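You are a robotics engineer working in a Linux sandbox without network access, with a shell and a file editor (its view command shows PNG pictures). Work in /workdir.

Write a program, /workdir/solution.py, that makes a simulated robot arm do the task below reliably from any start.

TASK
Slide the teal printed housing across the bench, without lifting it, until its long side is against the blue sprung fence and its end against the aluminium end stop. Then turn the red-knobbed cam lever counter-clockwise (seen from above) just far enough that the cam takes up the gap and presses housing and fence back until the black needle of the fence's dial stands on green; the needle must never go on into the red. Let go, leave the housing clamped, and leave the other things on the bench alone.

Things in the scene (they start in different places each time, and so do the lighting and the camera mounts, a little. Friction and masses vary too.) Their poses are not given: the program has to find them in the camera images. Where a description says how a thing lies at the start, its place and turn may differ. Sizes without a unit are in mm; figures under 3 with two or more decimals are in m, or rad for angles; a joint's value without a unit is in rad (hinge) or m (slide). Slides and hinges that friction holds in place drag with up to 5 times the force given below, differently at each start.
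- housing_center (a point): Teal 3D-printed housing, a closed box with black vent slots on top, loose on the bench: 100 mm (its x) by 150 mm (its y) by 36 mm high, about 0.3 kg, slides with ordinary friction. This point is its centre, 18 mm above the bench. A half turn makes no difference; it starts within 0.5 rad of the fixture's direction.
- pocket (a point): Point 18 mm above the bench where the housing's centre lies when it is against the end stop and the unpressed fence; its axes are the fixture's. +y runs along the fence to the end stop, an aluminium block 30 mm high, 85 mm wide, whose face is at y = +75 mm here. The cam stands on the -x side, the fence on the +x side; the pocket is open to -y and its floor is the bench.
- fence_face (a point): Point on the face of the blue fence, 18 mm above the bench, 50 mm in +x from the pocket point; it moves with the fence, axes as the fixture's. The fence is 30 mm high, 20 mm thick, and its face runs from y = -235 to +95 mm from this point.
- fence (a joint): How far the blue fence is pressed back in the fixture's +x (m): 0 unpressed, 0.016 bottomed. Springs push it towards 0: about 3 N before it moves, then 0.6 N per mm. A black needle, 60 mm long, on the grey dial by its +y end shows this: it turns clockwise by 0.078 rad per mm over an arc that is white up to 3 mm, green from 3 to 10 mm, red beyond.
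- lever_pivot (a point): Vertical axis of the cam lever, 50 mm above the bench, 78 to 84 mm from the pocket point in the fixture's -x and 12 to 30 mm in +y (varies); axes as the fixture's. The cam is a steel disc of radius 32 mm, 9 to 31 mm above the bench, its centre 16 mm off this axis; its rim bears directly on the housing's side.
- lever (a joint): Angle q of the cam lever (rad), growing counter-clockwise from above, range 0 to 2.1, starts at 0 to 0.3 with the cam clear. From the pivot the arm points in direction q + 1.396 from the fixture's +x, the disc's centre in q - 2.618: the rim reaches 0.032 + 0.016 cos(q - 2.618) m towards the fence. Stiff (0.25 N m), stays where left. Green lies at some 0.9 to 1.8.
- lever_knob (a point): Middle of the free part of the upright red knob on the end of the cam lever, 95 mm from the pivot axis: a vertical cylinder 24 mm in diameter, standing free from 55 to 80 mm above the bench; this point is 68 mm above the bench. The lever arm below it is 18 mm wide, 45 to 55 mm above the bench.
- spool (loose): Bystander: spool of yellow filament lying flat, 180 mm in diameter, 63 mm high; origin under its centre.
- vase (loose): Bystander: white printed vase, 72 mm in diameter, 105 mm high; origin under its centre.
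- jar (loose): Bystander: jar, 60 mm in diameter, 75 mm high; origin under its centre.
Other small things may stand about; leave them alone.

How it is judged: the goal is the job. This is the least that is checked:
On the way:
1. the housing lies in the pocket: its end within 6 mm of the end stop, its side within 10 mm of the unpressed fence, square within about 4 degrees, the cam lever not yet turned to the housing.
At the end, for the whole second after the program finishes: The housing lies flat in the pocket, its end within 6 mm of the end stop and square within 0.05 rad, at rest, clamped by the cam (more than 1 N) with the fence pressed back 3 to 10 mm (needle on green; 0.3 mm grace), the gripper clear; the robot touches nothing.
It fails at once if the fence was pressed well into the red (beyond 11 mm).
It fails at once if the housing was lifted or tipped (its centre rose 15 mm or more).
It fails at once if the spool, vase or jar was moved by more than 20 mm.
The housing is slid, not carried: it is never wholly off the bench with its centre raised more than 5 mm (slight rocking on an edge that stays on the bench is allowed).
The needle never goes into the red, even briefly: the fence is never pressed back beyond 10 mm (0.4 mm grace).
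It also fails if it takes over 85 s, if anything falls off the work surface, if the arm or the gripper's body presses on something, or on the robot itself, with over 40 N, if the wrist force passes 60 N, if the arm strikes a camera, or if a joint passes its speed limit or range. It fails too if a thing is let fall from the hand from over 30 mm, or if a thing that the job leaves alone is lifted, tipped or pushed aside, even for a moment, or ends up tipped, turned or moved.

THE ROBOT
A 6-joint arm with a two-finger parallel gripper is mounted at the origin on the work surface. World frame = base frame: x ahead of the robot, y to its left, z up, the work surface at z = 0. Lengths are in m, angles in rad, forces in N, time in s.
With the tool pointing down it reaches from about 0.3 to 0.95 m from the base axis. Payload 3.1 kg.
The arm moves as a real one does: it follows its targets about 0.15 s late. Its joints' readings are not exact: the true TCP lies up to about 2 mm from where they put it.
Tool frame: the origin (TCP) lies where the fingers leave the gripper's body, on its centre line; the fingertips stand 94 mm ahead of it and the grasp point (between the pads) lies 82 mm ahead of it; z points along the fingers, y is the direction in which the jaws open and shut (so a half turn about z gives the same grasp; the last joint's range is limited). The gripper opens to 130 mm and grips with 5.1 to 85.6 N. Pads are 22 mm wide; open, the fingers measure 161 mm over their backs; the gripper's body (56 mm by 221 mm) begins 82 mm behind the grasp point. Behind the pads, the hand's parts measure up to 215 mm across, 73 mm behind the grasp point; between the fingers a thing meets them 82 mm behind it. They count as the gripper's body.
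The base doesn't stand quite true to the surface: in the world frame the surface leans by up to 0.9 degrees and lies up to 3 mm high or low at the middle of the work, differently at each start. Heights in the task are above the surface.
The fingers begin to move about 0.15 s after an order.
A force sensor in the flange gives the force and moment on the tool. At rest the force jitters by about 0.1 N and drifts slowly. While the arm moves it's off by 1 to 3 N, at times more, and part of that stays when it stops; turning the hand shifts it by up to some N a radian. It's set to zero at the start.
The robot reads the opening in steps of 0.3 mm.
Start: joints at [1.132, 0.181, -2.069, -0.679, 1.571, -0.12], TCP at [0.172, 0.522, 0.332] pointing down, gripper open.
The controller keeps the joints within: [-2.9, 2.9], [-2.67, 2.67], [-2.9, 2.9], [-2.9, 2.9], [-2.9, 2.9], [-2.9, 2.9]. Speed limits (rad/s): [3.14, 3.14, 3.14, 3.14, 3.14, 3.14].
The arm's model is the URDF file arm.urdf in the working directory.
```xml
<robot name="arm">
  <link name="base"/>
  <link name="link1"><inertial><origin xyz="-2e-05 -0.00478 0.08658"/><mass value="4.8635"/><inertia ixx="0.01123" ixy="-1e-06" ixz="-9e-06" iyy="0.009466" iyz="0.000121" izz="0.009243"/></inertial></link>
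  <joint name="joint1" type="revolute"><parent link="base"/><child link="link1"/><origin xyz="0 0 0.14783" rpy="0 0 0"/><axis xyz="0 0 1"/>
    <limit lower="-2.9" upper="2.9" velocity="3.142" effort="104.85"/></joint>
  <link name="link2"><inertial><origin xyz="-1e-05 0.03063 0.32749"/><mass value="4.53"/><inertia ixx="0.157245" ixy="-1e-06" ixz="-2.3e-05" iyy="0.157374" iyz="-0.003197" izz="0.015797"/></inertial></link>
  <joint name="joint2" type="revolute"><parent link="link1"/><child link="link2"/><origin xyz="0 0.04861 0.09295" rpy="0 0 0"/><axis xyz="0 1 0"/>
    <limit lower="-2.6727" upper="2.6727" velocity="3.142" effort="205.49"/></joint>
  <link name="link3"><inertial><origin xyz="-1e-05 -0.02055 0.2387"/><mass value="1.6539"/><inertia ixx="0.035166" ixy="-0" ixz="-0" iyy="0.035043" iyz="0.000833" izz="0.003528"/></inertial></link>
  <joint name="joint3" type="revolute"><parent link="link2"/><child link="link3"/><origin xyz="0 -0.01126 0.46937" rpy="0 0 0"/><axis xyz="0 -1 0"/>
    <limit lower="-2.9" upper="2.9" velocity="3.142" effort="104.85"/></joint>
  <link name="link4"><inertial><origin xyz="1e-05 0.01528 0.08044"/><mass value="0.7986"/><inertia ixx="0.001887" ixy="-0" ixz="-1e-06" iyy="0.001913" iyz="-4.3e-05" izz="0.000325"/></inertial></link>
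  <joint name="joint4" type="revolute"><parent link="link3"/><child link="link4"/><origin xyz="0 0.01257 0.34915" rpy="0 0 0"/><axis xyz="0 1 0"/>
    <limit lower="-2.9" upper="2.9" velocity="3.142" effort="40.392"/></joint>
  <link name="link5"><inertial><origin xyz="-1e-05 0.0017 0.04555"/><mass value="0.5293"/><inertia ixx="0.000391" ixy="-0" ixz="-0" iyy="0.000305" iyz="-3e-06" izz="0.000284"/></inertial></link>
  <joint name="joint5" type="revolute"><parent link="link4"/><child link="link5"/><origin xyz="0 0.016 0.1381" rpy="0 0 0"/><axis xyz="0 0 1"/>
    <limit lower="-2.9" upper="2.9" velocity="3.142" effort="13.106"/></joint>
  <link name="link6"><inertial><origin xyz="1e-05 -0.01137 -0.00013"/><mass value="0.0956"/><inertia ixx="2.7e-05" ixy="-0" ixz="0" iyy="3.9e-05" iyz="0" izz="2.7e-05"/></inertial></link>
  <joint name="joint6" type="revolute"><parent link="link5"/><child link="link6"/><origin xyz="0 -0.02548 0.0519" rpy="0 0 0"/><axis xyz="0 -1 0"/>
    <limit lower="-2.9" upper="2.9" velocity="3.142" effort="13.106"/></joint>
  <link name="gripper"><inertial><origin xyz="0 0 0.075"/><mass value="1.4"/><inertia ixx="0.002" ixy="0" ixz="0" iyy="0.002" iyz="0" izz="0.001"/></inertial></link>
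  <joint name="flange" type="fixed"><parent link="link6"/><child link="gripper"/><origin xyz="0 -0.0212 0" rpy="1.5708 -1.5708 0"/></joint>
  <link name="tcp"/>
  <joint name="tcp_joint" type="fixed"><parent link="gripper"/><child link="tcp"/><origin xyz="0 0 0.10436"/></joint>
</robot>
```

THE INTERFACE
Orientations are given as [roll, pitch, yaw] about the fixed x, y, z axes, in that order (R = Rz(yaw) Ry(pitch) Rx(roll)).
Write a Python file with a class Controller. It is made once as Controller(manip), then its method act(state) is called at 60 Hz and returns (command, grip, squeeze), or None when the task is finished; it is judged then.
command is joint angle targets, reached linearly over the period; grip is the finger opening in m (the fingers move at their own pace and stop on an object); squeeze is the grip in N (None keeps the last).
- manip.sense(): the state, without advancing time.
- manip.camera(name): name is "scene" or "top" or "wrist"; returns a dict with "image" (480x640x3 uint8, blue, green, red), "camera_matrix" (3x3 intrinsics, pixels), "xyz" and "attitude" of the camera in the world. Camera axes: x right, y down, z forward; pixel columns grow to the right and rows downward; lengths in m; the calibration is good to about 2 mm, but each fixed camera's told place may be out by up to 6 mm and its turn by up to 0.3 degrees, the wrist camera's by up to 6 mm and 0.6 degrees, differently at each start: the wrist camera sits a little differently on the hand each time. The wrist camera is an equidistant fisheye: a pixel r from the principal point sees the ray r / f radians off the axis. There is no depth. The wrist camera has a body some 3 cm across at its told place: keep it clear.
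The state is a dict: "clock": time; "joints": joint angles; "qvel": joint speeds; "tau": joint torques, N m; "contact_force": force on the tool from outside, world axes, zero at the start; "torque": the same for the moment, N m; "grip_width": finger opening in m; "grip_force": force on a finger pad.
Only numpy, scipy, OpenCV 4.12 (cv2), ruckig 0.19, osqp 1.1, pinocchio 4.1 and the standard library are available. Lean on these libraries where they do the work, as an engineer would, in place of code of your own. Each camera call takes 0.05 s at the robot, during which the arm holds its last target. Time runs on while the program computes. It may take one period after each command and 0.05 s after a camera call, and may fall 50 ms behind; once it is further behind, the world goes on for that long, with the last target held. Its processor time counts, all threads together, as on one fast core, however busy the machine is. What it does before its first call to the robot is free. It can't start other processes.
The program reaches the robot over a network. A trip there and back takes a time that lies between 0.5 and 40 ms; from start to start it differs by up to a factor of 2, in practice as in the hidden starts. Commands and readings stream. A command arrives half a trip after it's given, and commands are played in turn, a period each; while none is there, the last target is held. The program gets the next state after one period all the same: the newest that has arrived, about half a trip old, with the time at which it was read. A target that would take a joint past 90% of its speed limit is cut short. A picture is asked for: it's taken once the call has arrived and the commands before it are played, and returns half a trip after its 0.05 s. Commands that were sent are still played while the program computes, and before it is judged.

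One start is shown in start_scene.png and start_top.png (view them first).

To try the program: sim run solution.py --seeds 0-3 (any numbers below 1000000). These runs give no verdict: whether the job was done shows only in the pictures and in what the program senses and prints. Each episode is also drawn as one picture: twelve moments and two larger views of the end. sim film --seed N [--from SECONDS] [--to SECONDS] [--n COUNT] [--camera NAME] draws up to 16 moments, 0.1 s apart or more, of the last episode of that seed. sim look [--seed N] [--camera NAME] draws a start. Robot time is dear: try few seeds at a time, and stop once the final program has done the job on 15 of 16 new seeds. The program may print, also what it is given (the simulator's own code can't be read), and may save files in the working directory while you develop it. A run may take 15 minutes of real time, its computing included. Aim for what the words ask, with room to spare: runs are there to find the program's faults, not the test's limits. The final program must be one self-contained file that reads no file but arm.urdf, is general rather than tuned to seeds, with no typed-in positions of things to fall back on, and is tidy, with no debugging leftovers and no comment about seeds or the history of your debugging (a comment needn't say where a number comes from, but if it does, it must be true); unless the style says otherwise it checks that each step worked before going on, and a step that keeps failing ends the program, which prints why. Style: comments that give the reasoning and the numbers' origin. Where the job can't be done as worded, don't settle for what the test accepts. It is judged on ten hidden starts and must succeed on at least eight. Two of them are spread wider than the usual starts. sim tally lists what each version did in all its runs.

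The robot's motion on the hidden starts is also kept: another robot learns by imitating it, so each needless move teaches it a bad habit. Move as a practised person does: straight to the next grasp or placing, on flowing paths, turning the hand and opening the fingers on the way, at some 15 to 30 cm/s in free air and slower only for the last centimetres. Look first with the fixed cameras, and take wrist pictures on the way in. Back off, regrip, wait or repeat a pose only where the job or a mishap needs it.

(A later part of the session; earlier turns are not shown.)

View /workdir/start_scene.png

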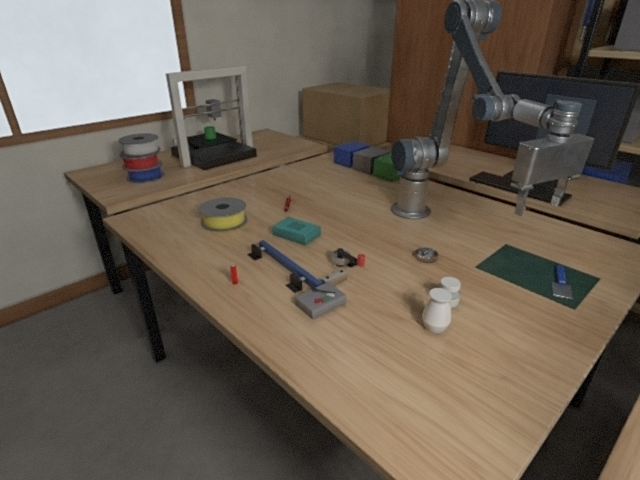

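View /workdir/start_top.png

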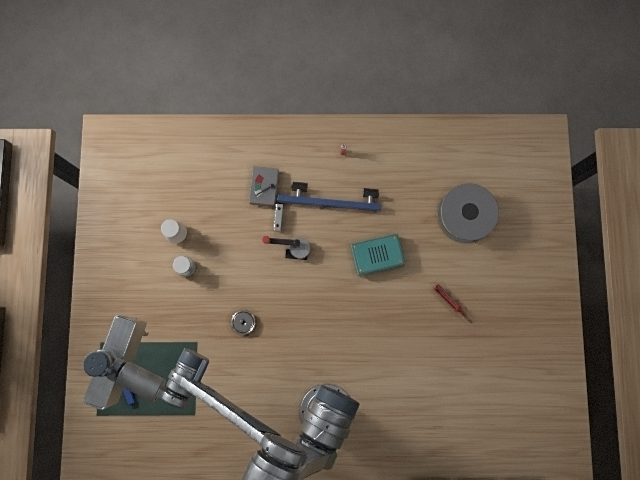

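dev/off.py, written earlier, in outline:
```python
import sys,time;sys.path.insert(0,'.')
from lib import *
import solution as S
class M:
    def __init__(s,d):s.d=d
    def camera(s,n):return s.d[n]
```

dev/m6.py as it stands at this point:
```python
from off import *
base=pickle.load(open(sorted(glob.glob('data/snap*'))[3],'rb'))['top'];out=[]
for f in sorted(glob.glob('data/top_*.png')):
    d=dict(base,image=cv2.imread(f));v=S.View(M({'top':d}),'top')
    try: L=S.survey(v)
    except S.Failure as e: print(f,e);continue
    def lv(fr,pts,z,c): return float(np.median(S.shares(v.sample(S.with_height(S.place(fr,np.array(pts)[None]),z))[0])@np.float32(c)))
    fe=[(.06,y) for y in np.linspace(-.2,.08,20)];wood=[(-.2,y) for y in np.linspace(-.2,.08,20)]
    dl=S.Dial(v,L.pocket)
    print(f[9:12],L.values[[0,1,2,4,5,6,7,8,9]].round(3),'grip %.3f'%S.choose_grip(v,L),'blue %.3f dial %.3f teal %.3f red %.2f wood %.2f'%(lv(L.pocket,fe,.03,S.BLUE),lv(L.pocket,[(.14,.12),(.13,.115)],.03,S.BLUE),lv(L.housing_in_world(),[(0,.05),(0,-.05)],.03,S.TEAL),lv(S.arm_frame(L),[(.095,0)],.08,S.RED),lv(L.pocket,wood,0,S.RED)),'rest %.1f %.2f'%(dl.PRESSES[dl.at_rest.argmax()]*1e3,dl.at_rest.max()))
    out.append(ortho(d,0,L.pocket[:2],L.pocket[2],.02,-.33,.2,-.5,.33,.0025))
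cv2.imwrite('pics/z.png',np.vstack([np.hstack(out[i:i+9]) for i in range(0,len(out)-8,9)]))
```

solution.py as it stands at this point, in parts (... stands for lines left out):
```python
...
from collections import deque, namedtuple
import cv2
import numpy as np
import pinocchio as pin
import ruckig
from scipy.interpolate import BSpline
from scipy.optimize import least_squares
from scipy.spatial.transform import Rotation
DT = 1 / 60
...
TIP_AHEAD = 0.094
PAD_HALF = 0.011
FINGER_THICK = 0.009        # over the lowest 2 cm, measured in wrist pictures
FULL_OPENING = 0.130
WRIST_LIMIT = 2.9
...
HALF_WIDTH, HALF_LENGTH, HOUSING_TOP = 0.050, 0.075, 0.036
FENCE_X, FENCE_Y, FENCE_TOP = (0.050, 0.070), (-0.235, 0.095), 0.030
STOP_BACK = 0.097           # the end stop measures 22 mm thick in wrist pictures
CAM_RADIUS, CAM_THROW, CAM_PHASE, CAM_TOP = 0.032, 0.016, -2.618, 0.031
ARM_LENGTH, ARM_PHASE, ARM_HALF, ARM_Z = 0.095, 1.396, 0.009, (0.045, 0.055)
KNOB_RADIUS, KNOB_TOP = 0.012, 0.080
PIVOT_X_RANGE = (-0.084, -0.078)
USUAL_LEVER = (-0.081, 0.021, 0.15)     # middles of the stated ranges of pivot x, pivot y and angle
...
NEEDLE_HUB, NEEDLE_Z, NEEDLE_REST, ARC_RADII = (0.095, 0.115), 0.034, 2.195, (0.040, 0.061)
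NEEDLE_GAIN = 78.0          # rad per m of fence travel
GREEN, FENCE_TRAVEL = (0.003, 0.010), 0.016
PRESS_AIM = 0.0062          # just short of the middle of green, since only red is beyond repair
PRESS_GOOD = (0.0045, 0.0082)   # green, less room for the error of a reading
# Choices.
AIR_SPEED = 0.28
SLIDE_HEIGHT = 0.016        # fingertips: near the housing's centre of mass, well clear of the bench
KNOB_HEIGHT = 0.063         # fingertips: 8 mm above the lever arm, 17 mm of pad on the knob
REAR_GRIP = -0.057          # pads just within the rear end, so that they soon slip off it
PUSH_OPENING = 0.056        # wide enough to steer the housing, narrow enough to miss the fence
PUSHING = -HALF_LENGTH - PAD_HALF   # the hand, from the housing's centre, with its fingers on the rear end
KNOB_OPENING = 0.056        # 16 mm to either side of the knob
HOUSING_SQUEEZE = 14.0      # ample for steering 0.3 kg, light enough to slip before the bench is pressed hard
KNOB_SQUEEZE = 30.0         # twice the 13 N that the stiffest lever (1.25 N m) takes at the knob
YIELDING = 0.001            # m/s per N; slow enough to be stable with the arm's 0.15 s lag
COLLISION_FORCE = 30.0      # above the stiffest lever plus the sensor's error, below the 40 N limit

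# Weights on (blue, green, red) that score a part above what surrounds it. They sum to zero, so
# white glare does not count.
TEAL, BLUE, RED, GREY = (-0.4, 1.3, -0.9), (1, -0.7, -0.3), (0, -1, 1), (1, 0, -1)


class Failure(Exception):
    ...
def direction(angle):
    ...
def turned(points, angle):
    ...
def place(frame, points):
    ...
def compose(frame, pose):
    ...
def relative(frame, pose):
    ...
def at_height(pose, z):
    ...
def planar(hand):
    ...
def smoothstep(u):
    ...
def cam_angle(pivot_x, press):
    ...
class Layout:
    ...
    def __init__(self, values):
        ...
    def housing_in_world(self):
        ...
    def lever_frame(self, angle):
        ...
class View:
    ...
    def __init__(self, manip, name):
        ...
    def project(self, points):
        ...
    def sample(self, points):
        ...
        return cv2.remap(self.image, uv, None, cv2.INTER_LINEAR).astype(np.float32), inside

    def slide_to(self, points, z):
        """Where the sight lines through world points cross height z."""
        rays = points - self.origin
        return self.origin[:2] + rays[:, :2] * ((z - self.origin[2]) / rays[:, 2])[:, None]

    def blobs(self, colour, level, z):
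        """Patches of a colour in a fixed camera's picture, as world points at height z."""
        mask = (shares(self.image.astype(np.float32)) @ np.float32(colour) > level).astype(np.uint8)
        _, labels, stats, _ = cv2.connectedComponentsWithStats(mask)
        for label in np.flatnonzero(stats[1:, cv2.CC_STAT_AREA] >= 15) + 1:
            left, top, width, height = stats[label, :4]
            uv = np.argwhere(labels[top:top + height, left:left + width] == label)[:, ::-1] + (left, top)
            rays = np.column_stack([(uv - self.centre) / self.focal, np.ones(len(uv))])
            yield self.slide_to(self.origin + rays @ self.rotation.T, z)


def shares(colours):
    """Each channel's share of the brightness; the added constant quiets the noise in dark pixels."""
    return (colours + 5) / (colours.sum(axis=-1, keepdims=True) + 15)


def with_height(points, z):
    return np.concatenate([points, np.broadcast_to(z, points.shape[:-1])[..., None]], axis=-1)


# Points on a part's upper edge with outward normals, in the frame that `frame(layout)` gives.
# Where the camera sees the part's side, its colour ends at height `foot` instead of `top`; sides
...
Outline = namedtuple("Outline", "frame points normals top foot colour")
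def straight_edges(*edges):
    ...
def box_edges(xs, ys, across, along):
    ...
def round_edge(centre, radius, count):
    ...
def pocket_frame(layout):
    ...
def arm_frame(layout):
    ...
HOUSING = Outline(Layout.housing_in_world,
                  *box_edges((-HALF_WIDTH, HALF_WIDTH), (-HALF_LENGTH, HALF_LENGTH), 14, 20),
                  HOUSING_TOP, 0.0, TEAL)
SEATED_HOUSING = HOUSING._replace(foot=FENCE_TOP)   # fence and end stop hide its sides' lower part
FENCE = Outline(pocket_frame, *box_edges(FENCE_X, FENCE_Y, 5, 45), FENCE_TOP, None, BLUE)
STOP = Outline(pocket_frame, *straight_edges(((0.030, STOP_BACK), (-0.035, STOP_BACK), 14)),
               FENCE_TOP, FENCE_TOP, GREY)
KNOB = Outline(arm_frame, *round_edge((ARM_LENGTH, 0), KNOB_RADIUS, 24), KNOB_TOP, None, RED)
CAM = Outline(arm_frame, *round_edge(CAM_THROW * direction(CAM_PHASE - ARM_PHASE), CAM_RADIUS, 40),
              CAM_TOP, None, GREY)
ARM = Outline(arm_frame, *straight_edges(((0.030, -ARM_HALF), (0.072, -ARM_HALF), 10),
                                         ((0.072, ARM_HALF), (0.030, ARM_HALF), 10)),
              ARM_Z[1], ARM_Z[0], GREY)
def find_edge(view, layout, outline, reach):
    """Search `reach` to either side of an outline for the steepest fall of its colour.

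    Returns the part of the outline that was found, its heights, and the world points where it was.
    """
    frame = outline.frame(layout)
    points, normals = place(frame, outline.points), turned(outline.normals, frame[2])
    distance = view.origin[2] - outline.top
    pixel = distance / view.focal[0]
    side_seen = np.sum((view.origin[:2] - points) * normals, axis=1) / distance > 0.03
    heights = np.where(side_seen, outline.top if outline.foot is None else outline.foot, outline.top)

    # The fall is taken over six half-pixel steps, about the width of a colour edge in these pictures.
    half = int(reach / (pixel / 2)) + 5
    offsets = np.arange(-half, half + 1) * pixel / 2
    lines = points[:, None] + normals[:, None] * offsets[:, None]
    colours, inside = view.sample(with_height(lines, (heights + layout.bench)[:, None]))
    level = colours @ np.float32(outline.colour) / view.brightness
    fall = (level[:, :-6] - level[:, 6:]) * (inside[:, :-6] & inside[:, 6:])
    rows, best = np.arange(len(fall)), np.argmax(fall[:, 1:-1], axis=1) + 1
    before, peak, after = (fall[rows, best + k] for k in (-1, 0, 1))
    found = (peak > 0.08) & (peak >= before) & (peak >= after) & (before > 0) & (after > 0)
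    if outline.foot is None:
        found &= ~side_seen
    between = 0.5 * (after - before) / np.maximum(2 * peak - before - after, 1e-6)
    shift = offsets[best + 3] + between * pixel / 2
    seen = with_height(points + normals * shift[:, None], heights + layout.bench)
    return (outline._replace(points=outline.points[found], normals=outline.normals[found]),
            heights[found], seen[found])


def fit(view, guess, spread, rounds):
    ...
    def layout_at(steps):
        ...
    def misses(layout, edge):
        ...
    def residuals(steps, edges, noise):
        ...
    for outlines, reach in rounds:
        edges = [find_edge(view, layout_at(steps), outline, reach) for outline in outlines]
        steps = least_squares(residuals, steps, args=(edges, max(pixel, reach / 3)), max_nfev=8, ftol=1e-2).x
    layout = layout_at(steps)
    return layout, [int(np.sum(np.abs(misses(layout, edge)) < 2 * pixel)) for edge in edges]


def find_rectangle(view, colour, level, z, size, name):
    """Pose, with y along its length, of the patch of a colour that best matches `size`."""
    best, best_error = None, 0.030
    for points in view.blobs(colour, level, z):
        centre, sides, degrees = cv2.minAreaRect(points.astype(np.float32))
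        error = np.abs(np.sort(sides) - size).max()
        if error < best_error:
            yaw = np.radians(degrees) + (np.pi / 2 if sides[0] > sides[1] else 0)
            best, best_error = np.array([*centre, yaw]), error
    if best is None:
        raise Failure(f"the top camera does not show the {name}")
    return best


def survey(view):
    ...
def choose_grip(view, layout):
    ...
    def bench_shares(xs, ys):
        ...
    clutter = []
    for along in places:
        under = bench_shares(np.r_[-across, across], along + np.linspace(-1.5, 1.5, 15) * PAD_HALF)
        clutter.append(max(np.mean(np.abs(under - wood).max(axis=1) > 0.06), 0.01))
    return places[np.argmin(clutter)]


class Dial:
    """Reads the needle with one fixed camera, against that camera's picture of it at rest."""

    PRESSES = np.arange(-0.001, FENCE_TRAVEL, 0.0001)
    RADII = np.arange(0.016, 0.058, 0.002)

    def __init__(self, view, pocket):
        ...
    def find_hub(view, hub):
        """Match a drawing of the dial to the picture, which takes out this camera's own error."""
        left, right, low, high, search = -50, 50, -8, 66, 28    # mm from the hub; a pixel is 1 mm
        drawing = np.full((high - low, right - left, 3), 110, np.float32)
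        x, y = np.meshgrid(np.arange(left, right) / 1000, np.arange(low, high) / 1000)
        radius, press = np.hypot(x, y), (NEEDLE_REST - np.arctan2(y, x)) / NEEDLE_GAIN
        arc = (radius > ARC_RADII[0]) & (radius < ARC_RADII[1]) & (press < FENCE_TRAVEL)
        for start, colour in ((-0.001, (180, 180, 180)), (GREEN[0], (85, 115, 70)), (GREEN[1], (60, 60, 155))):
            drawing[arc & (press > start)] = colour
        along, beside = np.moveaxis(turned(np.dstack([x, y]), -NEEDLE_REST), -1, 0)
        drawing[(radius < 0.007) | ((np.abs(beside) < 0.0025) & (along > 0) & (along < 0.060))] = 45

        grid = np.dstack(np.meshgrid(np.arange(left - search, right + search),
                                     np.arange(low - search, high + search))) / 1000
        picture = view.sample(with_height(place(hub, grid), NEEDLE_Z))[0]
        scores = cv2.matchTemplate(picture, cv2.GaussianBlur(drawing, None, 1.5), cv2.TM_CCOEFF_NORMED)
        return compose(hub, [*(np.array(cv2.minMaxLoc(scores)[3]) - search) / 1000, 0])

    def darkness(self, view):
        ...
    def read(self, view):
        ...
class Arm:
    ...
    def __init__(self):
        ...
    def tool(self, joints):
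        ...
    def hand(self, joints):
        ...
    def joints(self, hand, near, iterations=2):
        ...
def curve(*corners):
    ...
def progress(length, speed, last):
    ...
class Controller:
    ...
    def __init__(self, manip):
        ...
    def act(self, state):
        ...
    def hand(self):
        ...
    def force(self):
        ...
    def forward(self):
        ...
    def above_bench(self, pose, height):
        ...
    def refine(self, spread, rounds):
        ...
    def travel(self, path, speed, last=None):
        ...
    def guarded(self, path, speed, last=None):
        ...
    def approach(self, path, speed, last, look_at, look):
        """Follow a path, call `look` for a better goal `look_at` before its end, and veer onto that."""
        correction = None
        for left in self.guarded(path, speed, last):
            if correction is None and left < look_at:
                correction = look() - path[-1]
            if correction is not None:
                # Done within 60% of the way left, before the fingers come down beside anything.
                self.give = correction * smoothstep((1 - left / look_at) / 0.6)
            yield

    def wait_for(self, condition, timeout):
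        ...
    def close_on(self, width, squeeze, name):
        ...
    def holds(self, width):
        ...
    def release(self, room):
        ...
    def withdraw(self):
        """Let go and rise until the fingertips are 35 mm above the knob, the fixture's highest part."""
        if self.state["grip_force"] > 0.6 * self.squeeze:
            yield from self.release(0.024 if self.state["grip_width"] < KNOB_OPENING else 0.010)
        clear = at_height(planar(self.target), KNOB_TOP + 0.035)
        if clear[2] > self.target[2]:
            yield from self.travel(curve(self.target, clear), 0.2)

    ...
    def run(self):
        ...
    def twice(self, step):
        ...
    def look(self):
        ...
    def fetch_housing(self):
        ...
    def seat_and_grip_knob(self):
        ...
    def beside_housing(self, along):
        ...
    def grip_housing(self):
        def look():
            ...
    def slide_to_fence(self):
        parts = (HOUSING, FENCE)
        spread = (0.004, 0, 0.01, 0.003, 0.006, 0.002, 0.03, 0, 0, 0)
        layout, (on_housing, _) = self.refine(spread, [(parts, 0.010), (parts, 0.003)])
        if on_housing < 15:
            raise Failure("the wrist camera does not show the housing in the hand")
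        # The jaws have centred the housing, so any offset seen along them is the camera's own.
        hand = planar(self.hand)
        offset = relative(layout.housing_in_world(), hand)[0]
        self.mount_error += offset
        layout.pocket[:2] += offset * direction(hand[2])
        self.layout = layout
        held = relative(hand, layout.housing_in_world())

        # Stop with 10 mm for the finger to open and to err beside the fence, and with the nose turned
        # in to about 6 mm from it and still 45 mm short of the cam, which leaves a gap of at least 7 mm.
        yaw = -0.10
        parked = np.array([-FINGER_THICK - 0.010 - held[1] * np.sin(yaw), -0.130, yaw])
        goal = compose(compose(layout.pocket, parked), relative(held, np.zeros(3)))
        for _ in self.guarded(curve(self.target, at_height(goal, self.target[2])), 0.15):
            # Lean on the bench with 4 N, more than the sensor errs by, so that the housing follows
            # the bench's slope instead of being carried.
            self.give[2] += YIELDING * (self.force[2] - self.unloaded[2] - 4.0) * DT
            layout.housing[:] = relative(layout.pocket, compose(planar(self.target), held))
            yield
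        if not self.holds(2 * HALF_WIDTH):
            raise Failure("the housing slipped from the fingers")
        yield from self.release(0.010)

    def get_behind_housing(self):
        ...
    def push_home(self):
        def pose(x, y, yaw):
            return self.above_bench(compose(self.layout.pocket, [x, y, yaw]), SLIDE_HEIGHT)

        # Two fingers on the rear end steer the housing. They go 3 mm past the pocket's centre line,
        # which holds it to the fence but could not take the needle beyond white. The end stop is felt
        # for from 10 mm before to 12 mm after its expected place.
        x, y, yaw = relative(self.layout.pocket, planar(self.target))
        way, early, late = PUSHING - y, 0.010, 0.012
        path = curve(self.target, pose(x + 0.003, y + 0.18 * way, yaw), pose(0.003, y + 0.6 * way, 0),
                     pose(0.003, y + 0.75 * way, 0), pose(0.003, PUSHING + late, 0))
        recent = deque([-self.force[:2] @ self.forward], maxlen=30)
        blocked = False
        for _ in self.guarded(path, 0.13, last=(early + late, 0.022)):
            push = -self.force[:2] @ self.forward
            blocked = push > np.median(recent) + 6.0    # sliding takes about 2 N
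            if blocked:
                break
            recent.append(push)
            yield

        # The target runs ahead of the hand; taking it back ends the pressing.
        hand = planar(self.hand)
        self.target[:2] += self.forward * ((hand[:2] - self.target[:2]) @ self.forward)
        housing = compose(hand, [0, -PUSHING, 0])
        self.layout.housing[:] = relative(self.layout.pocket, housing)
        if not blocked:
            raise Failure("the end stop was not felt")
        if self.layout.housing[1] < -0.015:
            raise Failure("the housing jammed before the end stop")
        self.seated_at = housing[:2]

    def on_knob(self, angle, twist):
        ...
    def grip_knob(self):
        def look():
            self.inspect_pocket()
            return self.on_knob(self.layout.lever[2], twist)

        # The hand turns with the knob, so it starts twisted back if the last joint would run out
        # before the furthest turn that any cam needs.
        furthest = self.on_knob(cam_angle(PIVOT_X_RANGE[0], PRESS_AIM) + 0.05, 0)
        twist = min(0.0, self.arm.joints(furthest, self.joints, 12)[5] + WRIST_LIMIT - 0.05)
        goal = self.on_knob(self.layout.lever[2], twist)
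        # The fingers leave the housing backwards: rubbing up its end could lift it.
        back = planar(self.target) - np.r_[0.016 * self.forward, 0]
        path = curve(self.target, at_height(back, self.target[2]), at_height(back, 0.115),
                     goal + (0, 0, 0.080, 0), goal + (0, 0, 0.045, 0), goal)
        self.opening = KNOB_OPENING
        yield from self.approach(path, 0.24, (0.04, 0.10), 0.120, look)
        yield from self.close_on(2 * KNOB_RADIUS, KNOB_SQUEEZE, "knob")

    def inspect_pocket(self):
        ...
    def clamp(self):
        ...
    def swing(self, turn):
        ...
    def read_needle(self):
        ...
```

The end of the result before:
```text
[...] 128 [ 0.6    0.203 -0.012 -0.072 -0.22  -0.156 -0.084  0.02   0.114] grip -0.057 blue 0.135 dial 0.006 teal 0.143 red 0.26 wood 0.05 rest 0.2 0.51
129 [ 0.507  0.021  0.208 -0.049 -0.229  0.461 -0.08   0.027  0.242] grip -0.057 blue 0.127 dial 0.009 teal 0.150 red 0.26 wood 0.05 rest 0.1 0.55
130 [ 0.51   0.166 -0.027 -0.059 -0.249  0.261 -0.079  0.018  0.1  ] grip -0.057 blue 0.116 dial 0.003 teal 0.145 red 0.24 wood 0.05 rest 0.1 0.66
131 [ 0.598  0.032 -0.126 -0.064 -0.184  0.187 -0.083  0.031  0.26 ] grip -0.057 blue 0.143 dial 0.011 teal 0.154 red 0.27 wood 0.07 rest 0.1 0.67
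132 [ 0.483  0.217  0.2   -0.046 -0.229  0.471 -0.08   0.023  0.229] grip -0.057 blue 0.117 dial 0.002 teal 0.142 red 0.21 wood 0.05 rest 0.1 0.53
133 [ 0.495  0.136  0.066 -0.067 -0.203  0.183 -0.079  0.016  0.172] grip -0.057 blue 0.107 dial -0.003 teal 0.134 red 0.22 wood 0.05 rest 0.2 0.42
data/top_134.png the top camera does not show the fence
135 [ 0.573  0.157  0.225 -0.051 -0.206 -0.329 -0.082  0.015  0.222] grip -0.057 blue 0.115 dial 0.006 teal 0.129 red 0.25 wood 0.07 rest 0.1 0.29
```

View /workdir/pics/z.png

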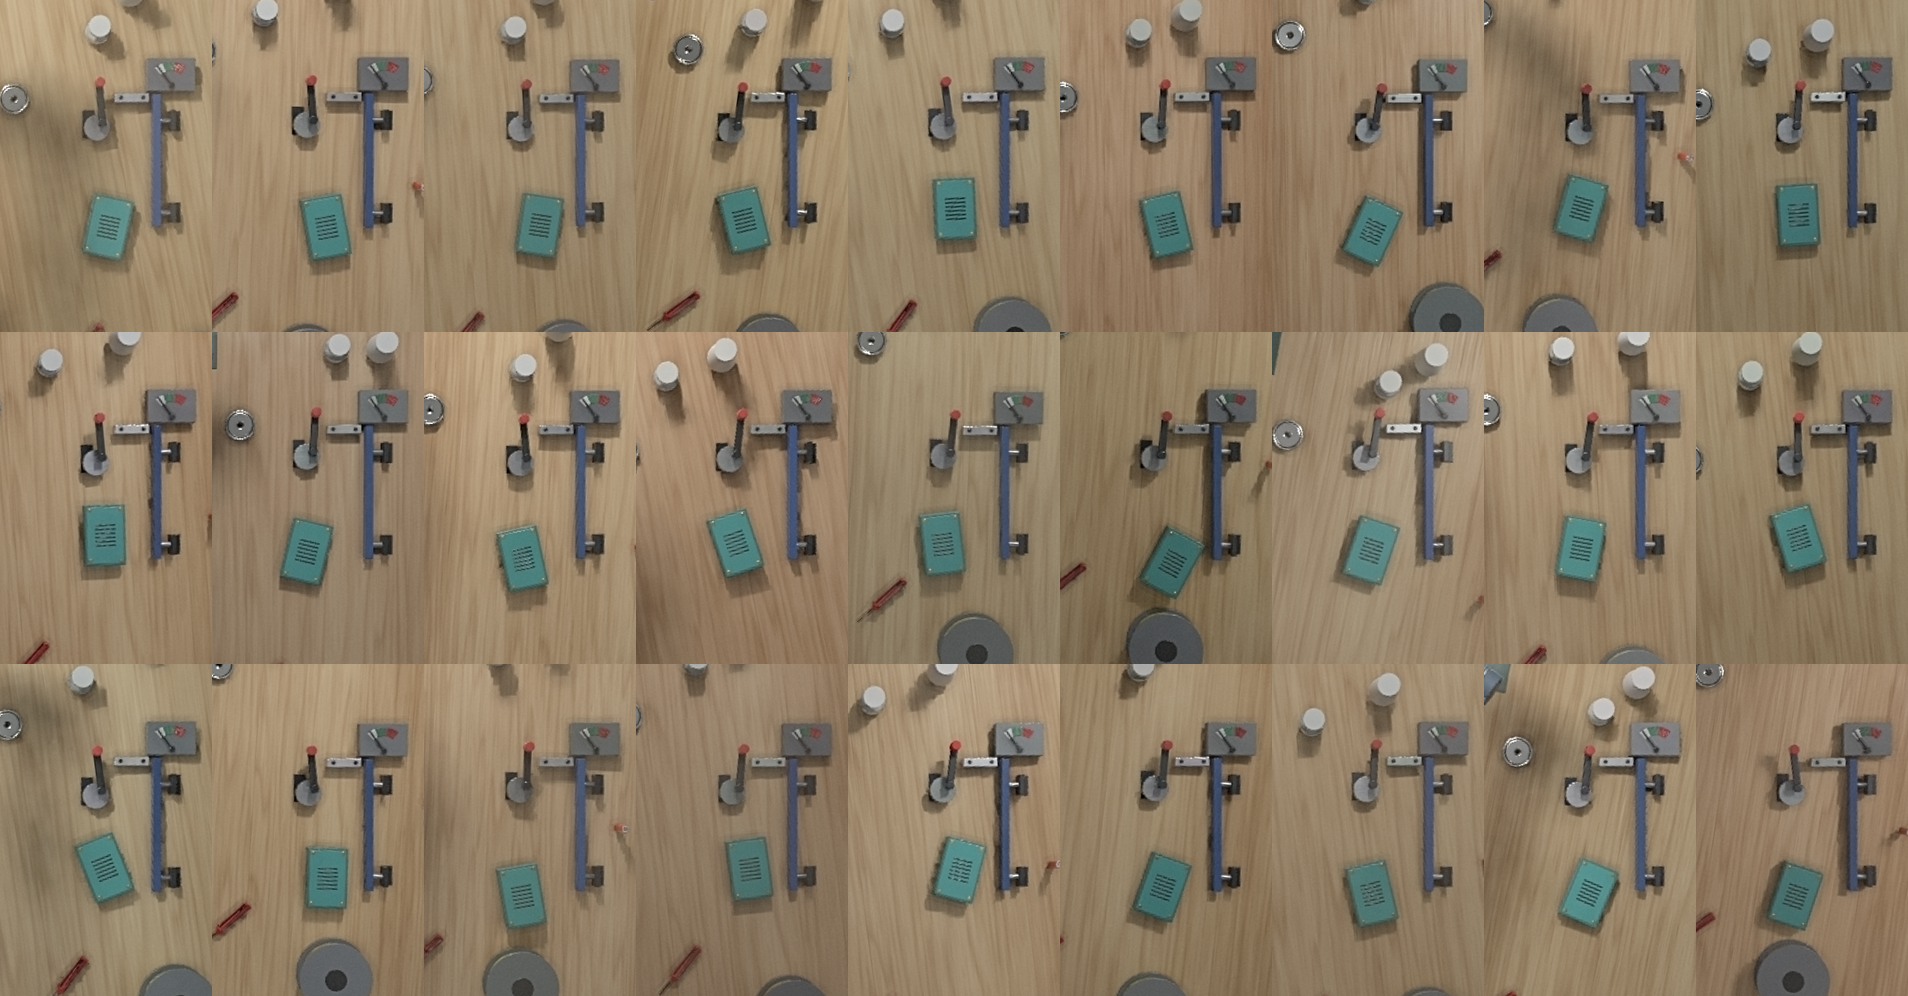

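```bash
cd /workdir; cat > dev/m7.py <<'E'
from off import *
out=[]
for n in (115,134):
    im=cv2.imread('data/top_%d.png'%n)[110:330,170:450];sh=S.shares(im.astype('f4'))
    r=[im]+[cv2.applyColorMap(np.clip((sh@np.float32(c)-a)*k,0,255).astype('u1'),cv2.COLORMAP_JET) for c,a,k in((S.BLUE,-.05,1700),(S.RED,0,1000))]
    print((sh@np.float32(S.BLUE)).max(),(sh@np.float32(S.RED)).max())
    out.append(cv2.resize(np.hstack(r),None,fx=2.3,fy=2.3,interpolation=cv2.INTER_NEAREST))
cv2.imwrite('pics/z.png',np.vstack(out))
E
python dev/m7.py
```

View /workdir/pics/z.png

```text
0.14377879 0.5797101
0.14285713 0.64406776
```

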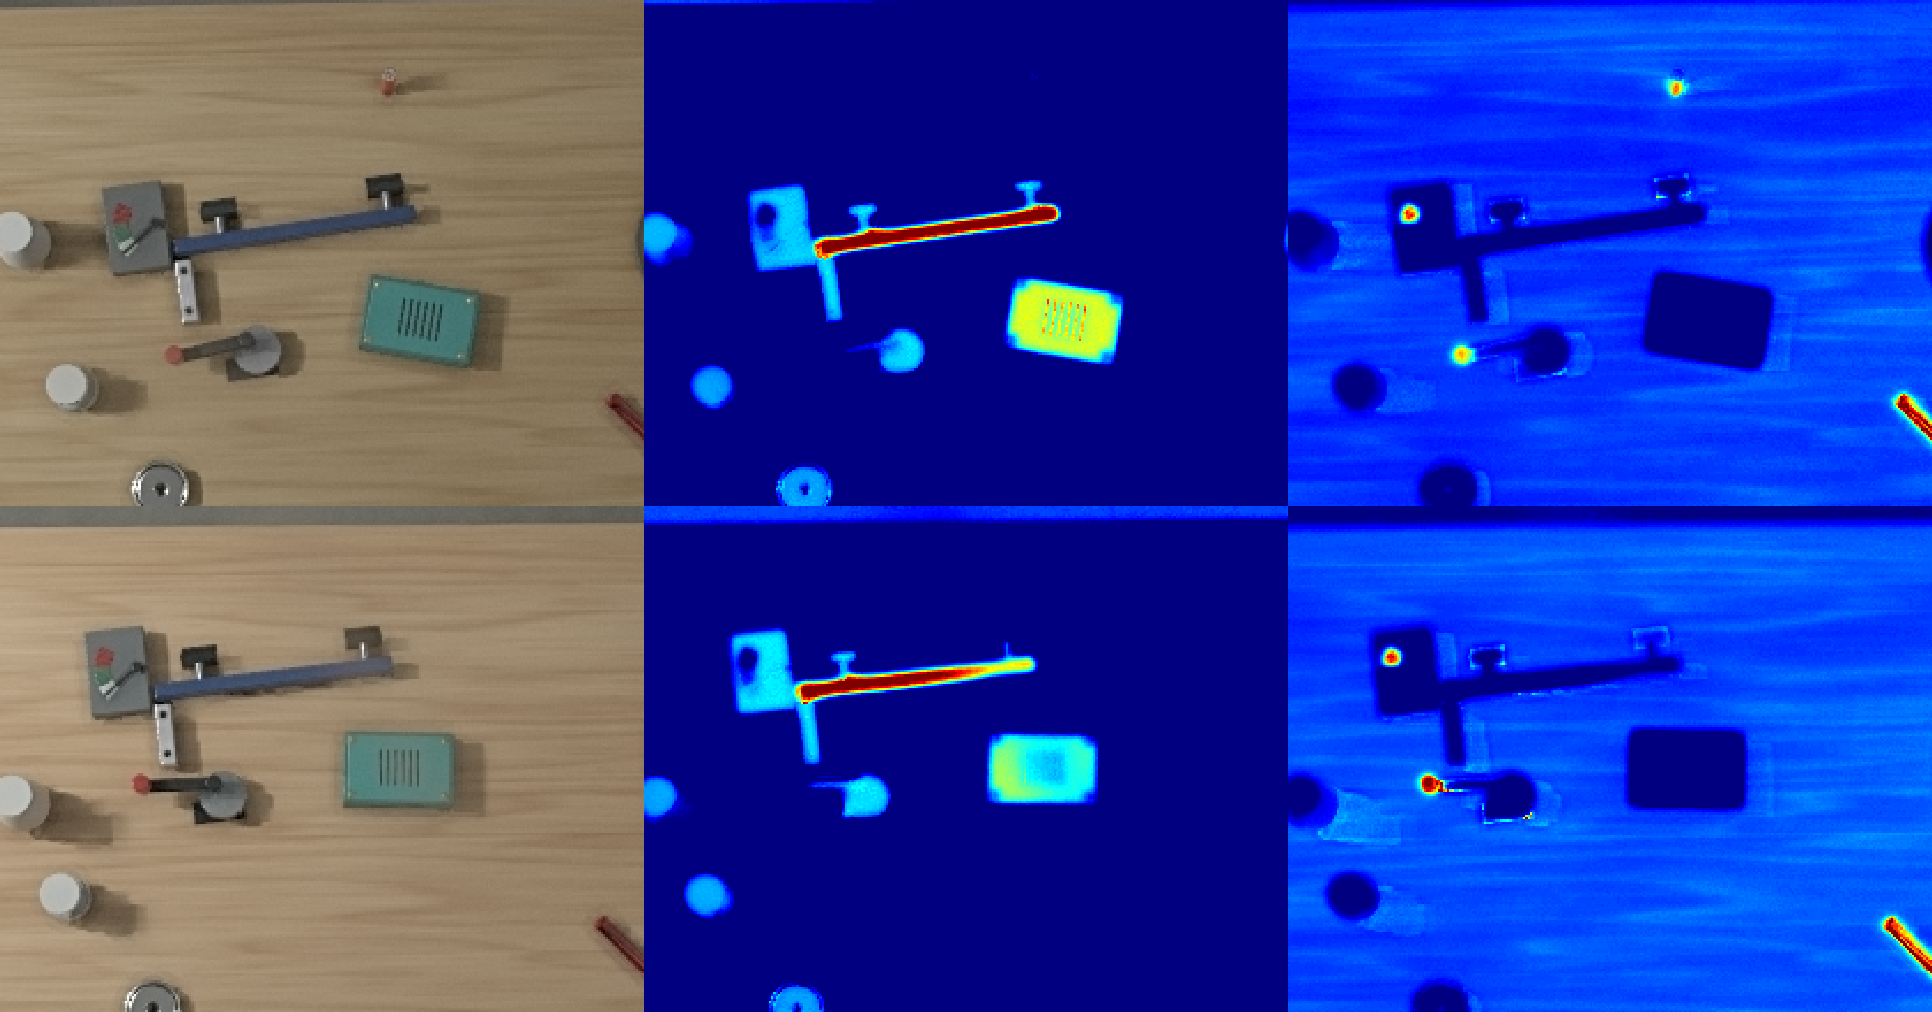

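```bash
cd /workdir; python - <<'E'
s=open('solution.py').read()
def cut(a,b,new):
    global s
    i=s.index(a);j=s.index(b,i);s=s[:i]+new+s[j:]
def rep(a,b):
    global s
    assert s.count(a)==1,a
    s=s.replace(a,b)
cut("\n    def blobs(","def with_height",'''
    def plan(self, frame, xs, ys, z):
        """The picture laid flat at height z, on a grid in a frame: rows along ys, columns along xs."""
        colours, inside = self.sample(with_height(place(frame, np.dstack(np.meshgrid(xs, ys))), z))
        return colours * inside[..., None]

    def score(self, colours, colour):
        return colours @ np.float32(colour) / self.brightness


''')
rep("level = colours @ np.float32(outline.colour) / view.brightness","level = view.score(colours, outline.colour)")
cut("def find_rectangle","class Dial",'''def find_rectangle(view, colour, z, size, name):
    """Pose, with y along its length, of the rectangle of a size that stands out most in a colour.

    A matched filter needs no colour threshold, which glare on a part would defeat.
    """
    cell = 0.005
    xs, ys = np.arange(0.15, 1.05, cell), np.arange(-0.65, 0.65, cell)     # around the arm's reach
    # Wood scores far below grey; cutting that off keeps grey things from standing out on it.
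    level = np.maximum(view.score(view.plan(np.zeros(3), xs, ys, z), colour), -0.08)
    half = int(np.hypot(*size) / 2 / cell) + 4
    grid = np.dstack(np.meshgrid(*[np.arange(-half, half + 1) * cell] * 2))
    best, pose = 0.12, None     # a grey rectangle would reach 0.08
    for yaw in np.arange(0, np.pi, 0.05):
        outside = (np.abs(turned(grid, -yaw)) - np.divide(size, 2)).max(axis=-1)
        part, border = np.clip(0.5 - outside / cell, 0, 1), (outside > cell / 2) & (outside < 3 * cell)
        kernel = np.float32(part / part.sum() - border / border.sum())
        _, contrast, _, (column, row) = cv2.minMaxLoc(cv2.filter2D(level, -1, kernel))
        if contrast > best:
            best, pose = contrast, np.array([xs[column], ys[row], yaw])
    if pose is None:
        raise Failure(f"the top camera does not show the {name}")
    return pose


def find_knob(view, layout):
    """The reddest spot near where the lever's stated ranges put the knob, in the pocket's frame."""
    near = np.arange(-0.035, 0.035, 0.001)
    xs, ys = (layout.lever[:2] + ARM_LENGTH * direction(layout.lever[2] + ARM_PHASE))[:, None] + near
    level = cv2.GaussianBlur(view.score(view.plan(layout.pocket, xs, ys, KNOB_TOP), RED), None, 5)
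    _, reddest, _, (column, row) = cv2.minMaxLoc(level)
    if reddest < np.median(level) + 0.1:
        raise Failure("the top camera does not show the lever's knob")
    return xs[column], ys[row]


def survey(view):
    """The whole layout from the top camera, good to about 15 mm in the world and 3 mm part to part."""
    housing = find_rectangle(view, TEAL, HOUSING_TOP, (2 * HALF_WIDTH, 2 * HALF_LENGTH), "housing")
    fence = find_rectangle(view, BLUE, FENCE_TOP, (np.ptp(FENCE_X), np.ptp(FENCE_Y)), "fence")
    if relative(fence, housing)[0] > 0:     # the housing lies on the fence's -x side
        fence[2] -= np.pi
    pocket = compose(fence, [-np.mean(FENCE_X), -np.mean(FENCE_Y), 0])
    housing = relative(pocket, housing)
    housing[2] = (housing[2] + np.pi / 2) % np.pi - np.pi / 2
    layout = Layout([*pocket, 0, *housing, *USUAL_LEVER])
    parts = (HOUSING, FENCE)
    layout, _ = fit(view, layout, (0.005, 0.008, 0.03, 0, 0.008, 0.008, 0.05, 0, 0, 0), [(parts, 0.012)])

    knob_x, knob_y = find_knob(view, layout)
    bearing = np.arccos((knob_x - layout.lever[0]) / ARM_LENGTH)
    layout.lever[1:] = knob_y - ARM_LENGTH * np.sin(bearing), bearing - ARM_PHASE
    parts += (KNOB, CAM, ARM)
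    spread = (0.005, 0.005, 0.03, 0, 0.005, 0.005, 0.05, 0.002, 0.005, 0.06)
    return fit(view, layout, spread, [(parts, 0.008), (parts, 0.004)])[0]


def choose_grip(view, layout):
    """How far along the housing to grip it: the rearmost place where both open fingers have room."""
    def tints(xs, ys):
        """Each channel's share of the brightness, which a shadow hardly changes."""
        colours = view.plan(layout.housing_in_world(), xs, ys, SLIDE_HEIGHT).reshape(-1, 3) + 5
        return colours / colours.sum(axis=1, keepdims=True)

    around = np.linspace(-0.2, 0.2, 30)
    wood = np.median(tints(around, around), axis=0)
    back = FULL_OPENING / 2 + FINGER_THICK + 0.005      # 5 mm for the cameras' error
    across = np.linspace(FULL_OPENING / 2, back, 8)
    places, costs = np.arange(REAR_GRIP, 0.02, 0.01), []
    for along in places:
        under = tints(np.r_[-across, across], along + np.linspace(-1.5, 1.5, 15) * PAD_HALF)
        clutter = np.mean(np.abs(under - wood).max(axis=1) > 0.05)
        # The fence counts as endless, or a finger set down beyond its end would catch on it later.
        corners = place(layout.housing, [(back, along - PAD_HALF), (back, along + PAD_HALF)])
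        overlap = max(0, corners[:, 0].max() - FENCE_X[0])
        costs.append(clutter + overlap / FINGER_THICK + 0.5 * along)
    return places[np.argmin(costs)]


''')
cut("        grid = np.dstack(np.meshgrid(np.arange(left - search","        scores =",'''        picture = view.plan(hub, np.arange(left - search, right + search) / 1000,
                            np.arange(low - search, high + search) / 1000, NEEDLE_Z)
''')
rep("KNOB_OPENING = 0.056        # 16 mm to either side of the knob","KNOB_OPENING = 0.042        # only 9 mm to either side of the knob, as the jar may stand close by")
rep("YIELDING = 0.001            # m/s per N; slow enough to be stable with the arm's 0.15 s lag","YIELDING = 0.0005           # m/s per N; with the arm's lag, twice this makes the force swing")
rep("COLLISION_FORCE = 30.0 ","COLLISION_FORCE = 35.0 ")
rep("self.release(0.024 if self.state[\"grip_width\"] < KNOB_OPENING else 0.010)","self.release(KNOB_OPENING - 2 * KNOB_RADIUS)")
rep("self.unloaded[2] - 4.0)","self.unloaded[2] - 5.0)");rep("bench with 4 N","bench with 5 N")
rep('''        correction = None
        for left in self.guarded(path, speed, last):
            if correction is None and left < look_at:
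                correction = look() - path[-1]
''','''        correction = None
        for left in self.guarded(path, speed, last):
            if correction is None and left < look_at:
                correction, look_at = look() - path[-1], left
''')
rep('''        for _ in self.guarded(path, 0.13, last=(early + late, 0.022)):
            push = -self.force[:2] @ self.forward
            blocked = push > np.median(recent) + 6.0    # sliding takes about 2 N
''','''        for left in self.guarded(path, 0.13, last=(early + late, 0.022)):
            # Sliding takes about 2 N, and at speed the sensor errs by 3 N more.
            push = -self.force[:2] @ self.forward
            blocked = push > np.median(recent) + (6.0 if left < early + late else 12.0)
''')
rep('''        if not blocked:
            raise Failure("the end stop was not felt")
        if self.layout.housing[1] < -0.015:
            raise Failure("the housing jammed before the end stop")
''','''        if not blocked or self.layout.housing[1] < -0.015:
            yield from self.travel(curve(self.target, self.beside_housing(PUSHING - 0.010)), 0.1)
            raise Failure("the housing jammed before the end stop" if blocked else "the end stop was not felt")
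''')
rep("back = planar(self.target) - np.r_[0.016 * self.forward, 0]","back = np.r_[self.seated_at + (PUSHING - 0.018) * self.forward, self.layout.pocket[2]]")
open('solution.py','w').write(s)
E
cat > dev/m6.py <<'E'
from off import *
base=pickle.load(open(sorted(glob.glob('data/snap*'))[3],'rb'))['top'];out=[]
mm=cv2.minMaxLoc;rec=[]
def spy(a):
    r=mm(a);rec.append((r[1],float(np.median(a[::9,::9]))));return r
S.cv2.minMaxLoc=spy
for f in sorted(glob.glob('data/top_*.png')):
    d=dict(base,image=cv2.imread(f));v=S.View(M({'top':d}),'top');rec.clear();t=time.process_time()
    try: L=S.survey(v)
    except S.Failure as e: print(f,e);continue
    t=time.process_time()-t;r=np.array(rec);dl=S.Dial(v,L.pocket)
    print(f[9:12],L.values[[0,1,2,4,5,6,7,8,9]].round(3),'grip %.3f'%S.choose_grip(v,L),'teal %.2f (%.2f) blue %.2f (%.2f) red %.2f t %.2f'%(r[:63,0].max(),r[:63,0].min(),r[63:126,0].max(),np.median(r[63:126,0]),r[126,0]-r[126,1],t),'rest %.1f'%(dl.PRESSES[dl.at_rest.argmax()]*1e3),S.relative(L.pocket,dl.hub)[:2].round(3))
E
python dev/m6.py
```

```text
100 [ 0.524  0.149 -0.137 -0.062 -0.236 -0.214 -0.079  0.022  0.269] grip -0.057 teal 0.34 (0.18) blue 0.26 (0.02) red 0.39 t 0.38 rest 0.2 [0.096 0.113]
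101 [ 0.635  0.069  0.051 -0.046 -0.235  0.177 -0.083  0.032  0.277] grip -0.057 teal 0.38 (0.21) blue 0.29 (0.03) red 0.40 t 0.37 rest 0.1 [0.097 0.117]
102 [ 0.58   0.129 -0.036 -0.044 -0.23  -0.155 -0.079  0.02   0.223] grip -0.057 teal 0.36 (0.19) blue 0.29 (0.03) red 0.33 t 0.39 rest 0.1 [0.096 0.112]
103 [ 0.499  0.103  0.18  -0.061 -0.218  0.239 -0.081  0.015  0.074] grip -0.057 teal 0.35 (0.19) blue 0.30 (0.03) red 0.41 t 0.38 rest 0.0 [0.096 0.115]
104 [ 0.594  0.076 -0.134 -0.064 -0.19   0.038 -0.083  0.027  0.314] grip -0.057 teal 0.38 (0.20) blue 0.29 (0.03) red 0.41 t 0.38 rest 0.0 [0.096 0.116]
105 [ 0.578  0.174  0.012 -0.065 -0.229  0.231 -0.082  0.017  0.118] grip -0.057 teal 0.43 (0.22) blue 0.27 (0.03) red 0.44 t 0.36 rest 0.1 [0.097 0.116]
106 [ 0.538  0.015  0.038 -0.081 -0.244 -0.437 -0.078  0.015  0.016] grip -0.057 teal 0.43 (0.22) blue 0.28 (0.03) red 0.34 t 0.37 rest 0.1 [0.096 0.113]
107 [ 0.64   0.02   0.121 -0.088 -0.188 -0.275 -0.08   0.013  0.233] grip -0.057 teal 0.37 (0.21) blue 0.27 (0.03) red 0.31 t 0.38 rest 0.2 [0.096 0.112]
108 [ 0.554  0.174 -0.065 -0.075 -0.206  0.057 -0.083  0.014  0.127] grip -0.057 teal 0.40 (0.21) blue 0.29 (0.03) red 0.48 t 0.37 rest 0.1 [0.097 0.115]
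109 [ 0.616  0.117 -0.069 -0.07  -0.176  0.021 -0.081  0.015  0.274] grip -0.057 teal 0.38 (0.21) blue 0.28 (0.03) red 0.42 t 0.37 rest 0.1 [0.096 0.116]
110 [ 0.502  0.156  0.029 -0.094 -0.217 -0.231 -0.082  0.028  0.128] grip -0.057 teal 0.43 (0.23) blue 0.32 (0.03) red 0.45 t 0.37 rest 0.0 [0.097 0.114]
111 [ 0.565  0.161  0.101 -0.085 -0.235  0.214 -0.079  0.013  0.284] grip -0.057 teal 0.38 (0.20) blue 0.28 (0.02) red 0.42 t 0.37 rest 0.2 [0.096 0.113]
112 [ 0.614  0.174 -0.181 -0.082 -0.196  0.322 -0.084  0.021  0.071] grip -0.057 teal 0.45 (0.23) blue 0.37 (0.03) red 0.49 t 0.36 rest 0.1 [0.096 0.115]
113 [ 0.537 -0.048  0.068 -0.095 -0.197  0.115 -0.081  0.03   0.07 ] grip -0.057 teal 0.33 (0.17) blue 0.26 (0.02) red 0.43 t 0.37 rest 0.2 [0.096 0.112]
114 [ 0.627 -0.064  0.088 -0.051 -0.245 -0.497 -0.082  0.026  0.089] grip -0.057 teal 0.37 (0.20) blue 0.31 (0.03) red 0.36 t 0.37 rest 0.0 [0.096 0.117]
115 [ 0.548  0.151  0.171 -0.088 -0.22  -0.323 -0.084  0.017  0.286] grip -0.057 teal 0.40 (0.21) blue 0.27 (0.03) red 0.29 t 0.37 rest 0.0 [0.097 0.116]
116 [ 0.55   0.257  0.231 -0.084 -0.214 -0.327 -0.083  0.025  0.061] grip -0.057 teal 0.32 (0.17) blue 0.25 (0.03) red 0.38 t 0.37 rest 0.0 [0.096 0.118]
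117 [ 0.552  0.11  -0.03  -0.089 -0.209 -0.185 -0.081  0.017  0.041] grip -0.057 teal 0.40 (0.22) blue 0.31 (0.03) red 0.39 t 0.37 rest 0.2 [0.096 0.115]
118 [ 0.606  0.203 -0.061 -0.075 -0.183  0.302 -0.081  0.013  0.195] grip -0.057 teal 0.42 (0.23) blue 0.29 (0.03) red 0.56 t 0.37 rest 0.1 [0.096 0.115]
119 [ 0.541  0.034 -0.115 -0.07  -0.177  0.374 -0.08   0.015  0.333] grip -0.057 teal 0.38 (0.20) blue 0.31 (0.03) red 0.56 t 0.37 rest 0.2 [0.096 0.116]
120 [ 0.587 -0.034  0.097 -0.045 -0.202 -0.018 -0.081  0.022  0.281] grip -0.057 teal 0.37 (0.19) blue 0.26 (0.02) red 0.40 t 0.37 rest 0.1 [0.096 0.113]
121 [ 0.623  0.044  0.069 -0.087 -0.248  0.177 -0.08   0.026  0.156] grip -0.057 teal 0.36 (0.19) blue 0.27 (0.02) red 0.43 t 0.37 rest 0.2 [0.096 0.113]
122 [ 0.596  0.024 -0.071 -0.048 -0.18   0.14  -0.079  0.021  0.095] grip -0.057 teal 0.35 (0.18) blue 0.24 (0.02) red 0.40 t 0.36 rest 0.1 [0.096 0.112]
123 [ 0.64   0.158 -0.105 -0.053 -0.183 -0.257 -0.082  0.025  0.066] grip -0.057 teal 0.42 (0.22) blue 0.29 (0.03) red 0.59 t 0.36 rest 0.2 [0.095 0.113]
124 [ 0.652  0.042  0.132 -0.076 -0.225 -0.34  -0.081  0.031  0.108] grip -0.057 teal 0.39 (0.21) blue 0.32 (0.03) red 0.41 t 0.37 rest 0.1 [0.096 0.115]
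125 [ 0.629  0.143 -0.078 -0.081 -0.241  0.237 -0.083  0.027  0.147] grip -0.057 teal 0.34 (0.18) blue 0.24 (0.03) red 0.36 t 0.38 rest 0.0 [0.097 0.115]
126 [ 0.532  0.208  0.229 -0.069 -0.24  -0.397 -0.082  0.014  0.111] grip -0.057 teal 0.41 (0.22) blue 0.28 (0.03) red 0.47 t 0.37 rest 0.0 [0.097 0.113]
127 [ 0.588  0.023  0.177 -0.085 -0.247 -0.328 -0.082  0.022  0.296] grip -0.057 teal 0.36 (0.18) blue 0.25 (0.03) red 0.35 t 0.37 rest 0.3 [0.095 0.113]
128 [ 0.6    0.203 -0.013 -0.071 -0.22  -0.148 -0.084  0.021  0.116] grip -0.057 teal 0.41 (0.22) blue 0.34 (0.03) red 0.50 t 0.37 rest 0.1 [0.096 0.114]
129 [ 0.507  0.02   0.206 -0.049 -0.229  0.457 -0.08   0.027  0.251] grip -0.047 teal 0.37 (0.19) blue 0.29 (0.03) red 0.42 t 0.37 rest 0.1 [0.096 0.113]
130 [ 0.51   0.166 -0.031 -0.058 -0.249  0.264 -0.079  0.018  0.11 ] grip -0.057 teal 0.41 (0.21) blue 0.28 (0.03) red 0.45 t 0.37 rest 0.0 [0.096 0.112]
131 [ 0.598  0.031 -0.126 -0.063 -0.183  0.195 -0.083  0.032  0.264] grip -0.057 teal 0.40 (0.20) blue 0.28 (0.03) red 0.36 t 0.37 rest 0.1 [0.096 0.115]
132 [ 0.483  0.217  0.2   -0.045 -0.229  0.473 -0.08   0.023  0.239] grip -0.037 teal 0.37 (0.20) blue 0.32 (0.03) red 0.43 t 0.38 rest 0.1 [0.096 0.114]
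133 [ 0.495  0.135  0.066 -0.066 -0.203  0.185 -0.079  0.016  0.176] grip -0.057 teal 0.34 (0.17) blue 0.26 (0.02) red 0.35 t 0.36 rest 0.2 [0.096 0.112]
134 [ 0.631  0.185  0.143 -0.089 -0.225 -0.137 -0.083  0.026  0.118] grip -0.057 teal 0.31 (0.18) blue 0.23 (0.02) red 0.40 t 0.37 rest 0.1 [0.096 0.115]
135 [ 0.573  0.156  0.228 -0.051 -0.205 -0.333 -0.082  0.016  0.218] grip -0.057 teal 0.39 (0.20) blue 0.30 (0.03) red 0.40 t 0.37 rest 0.2 [0.095 0.113]
```

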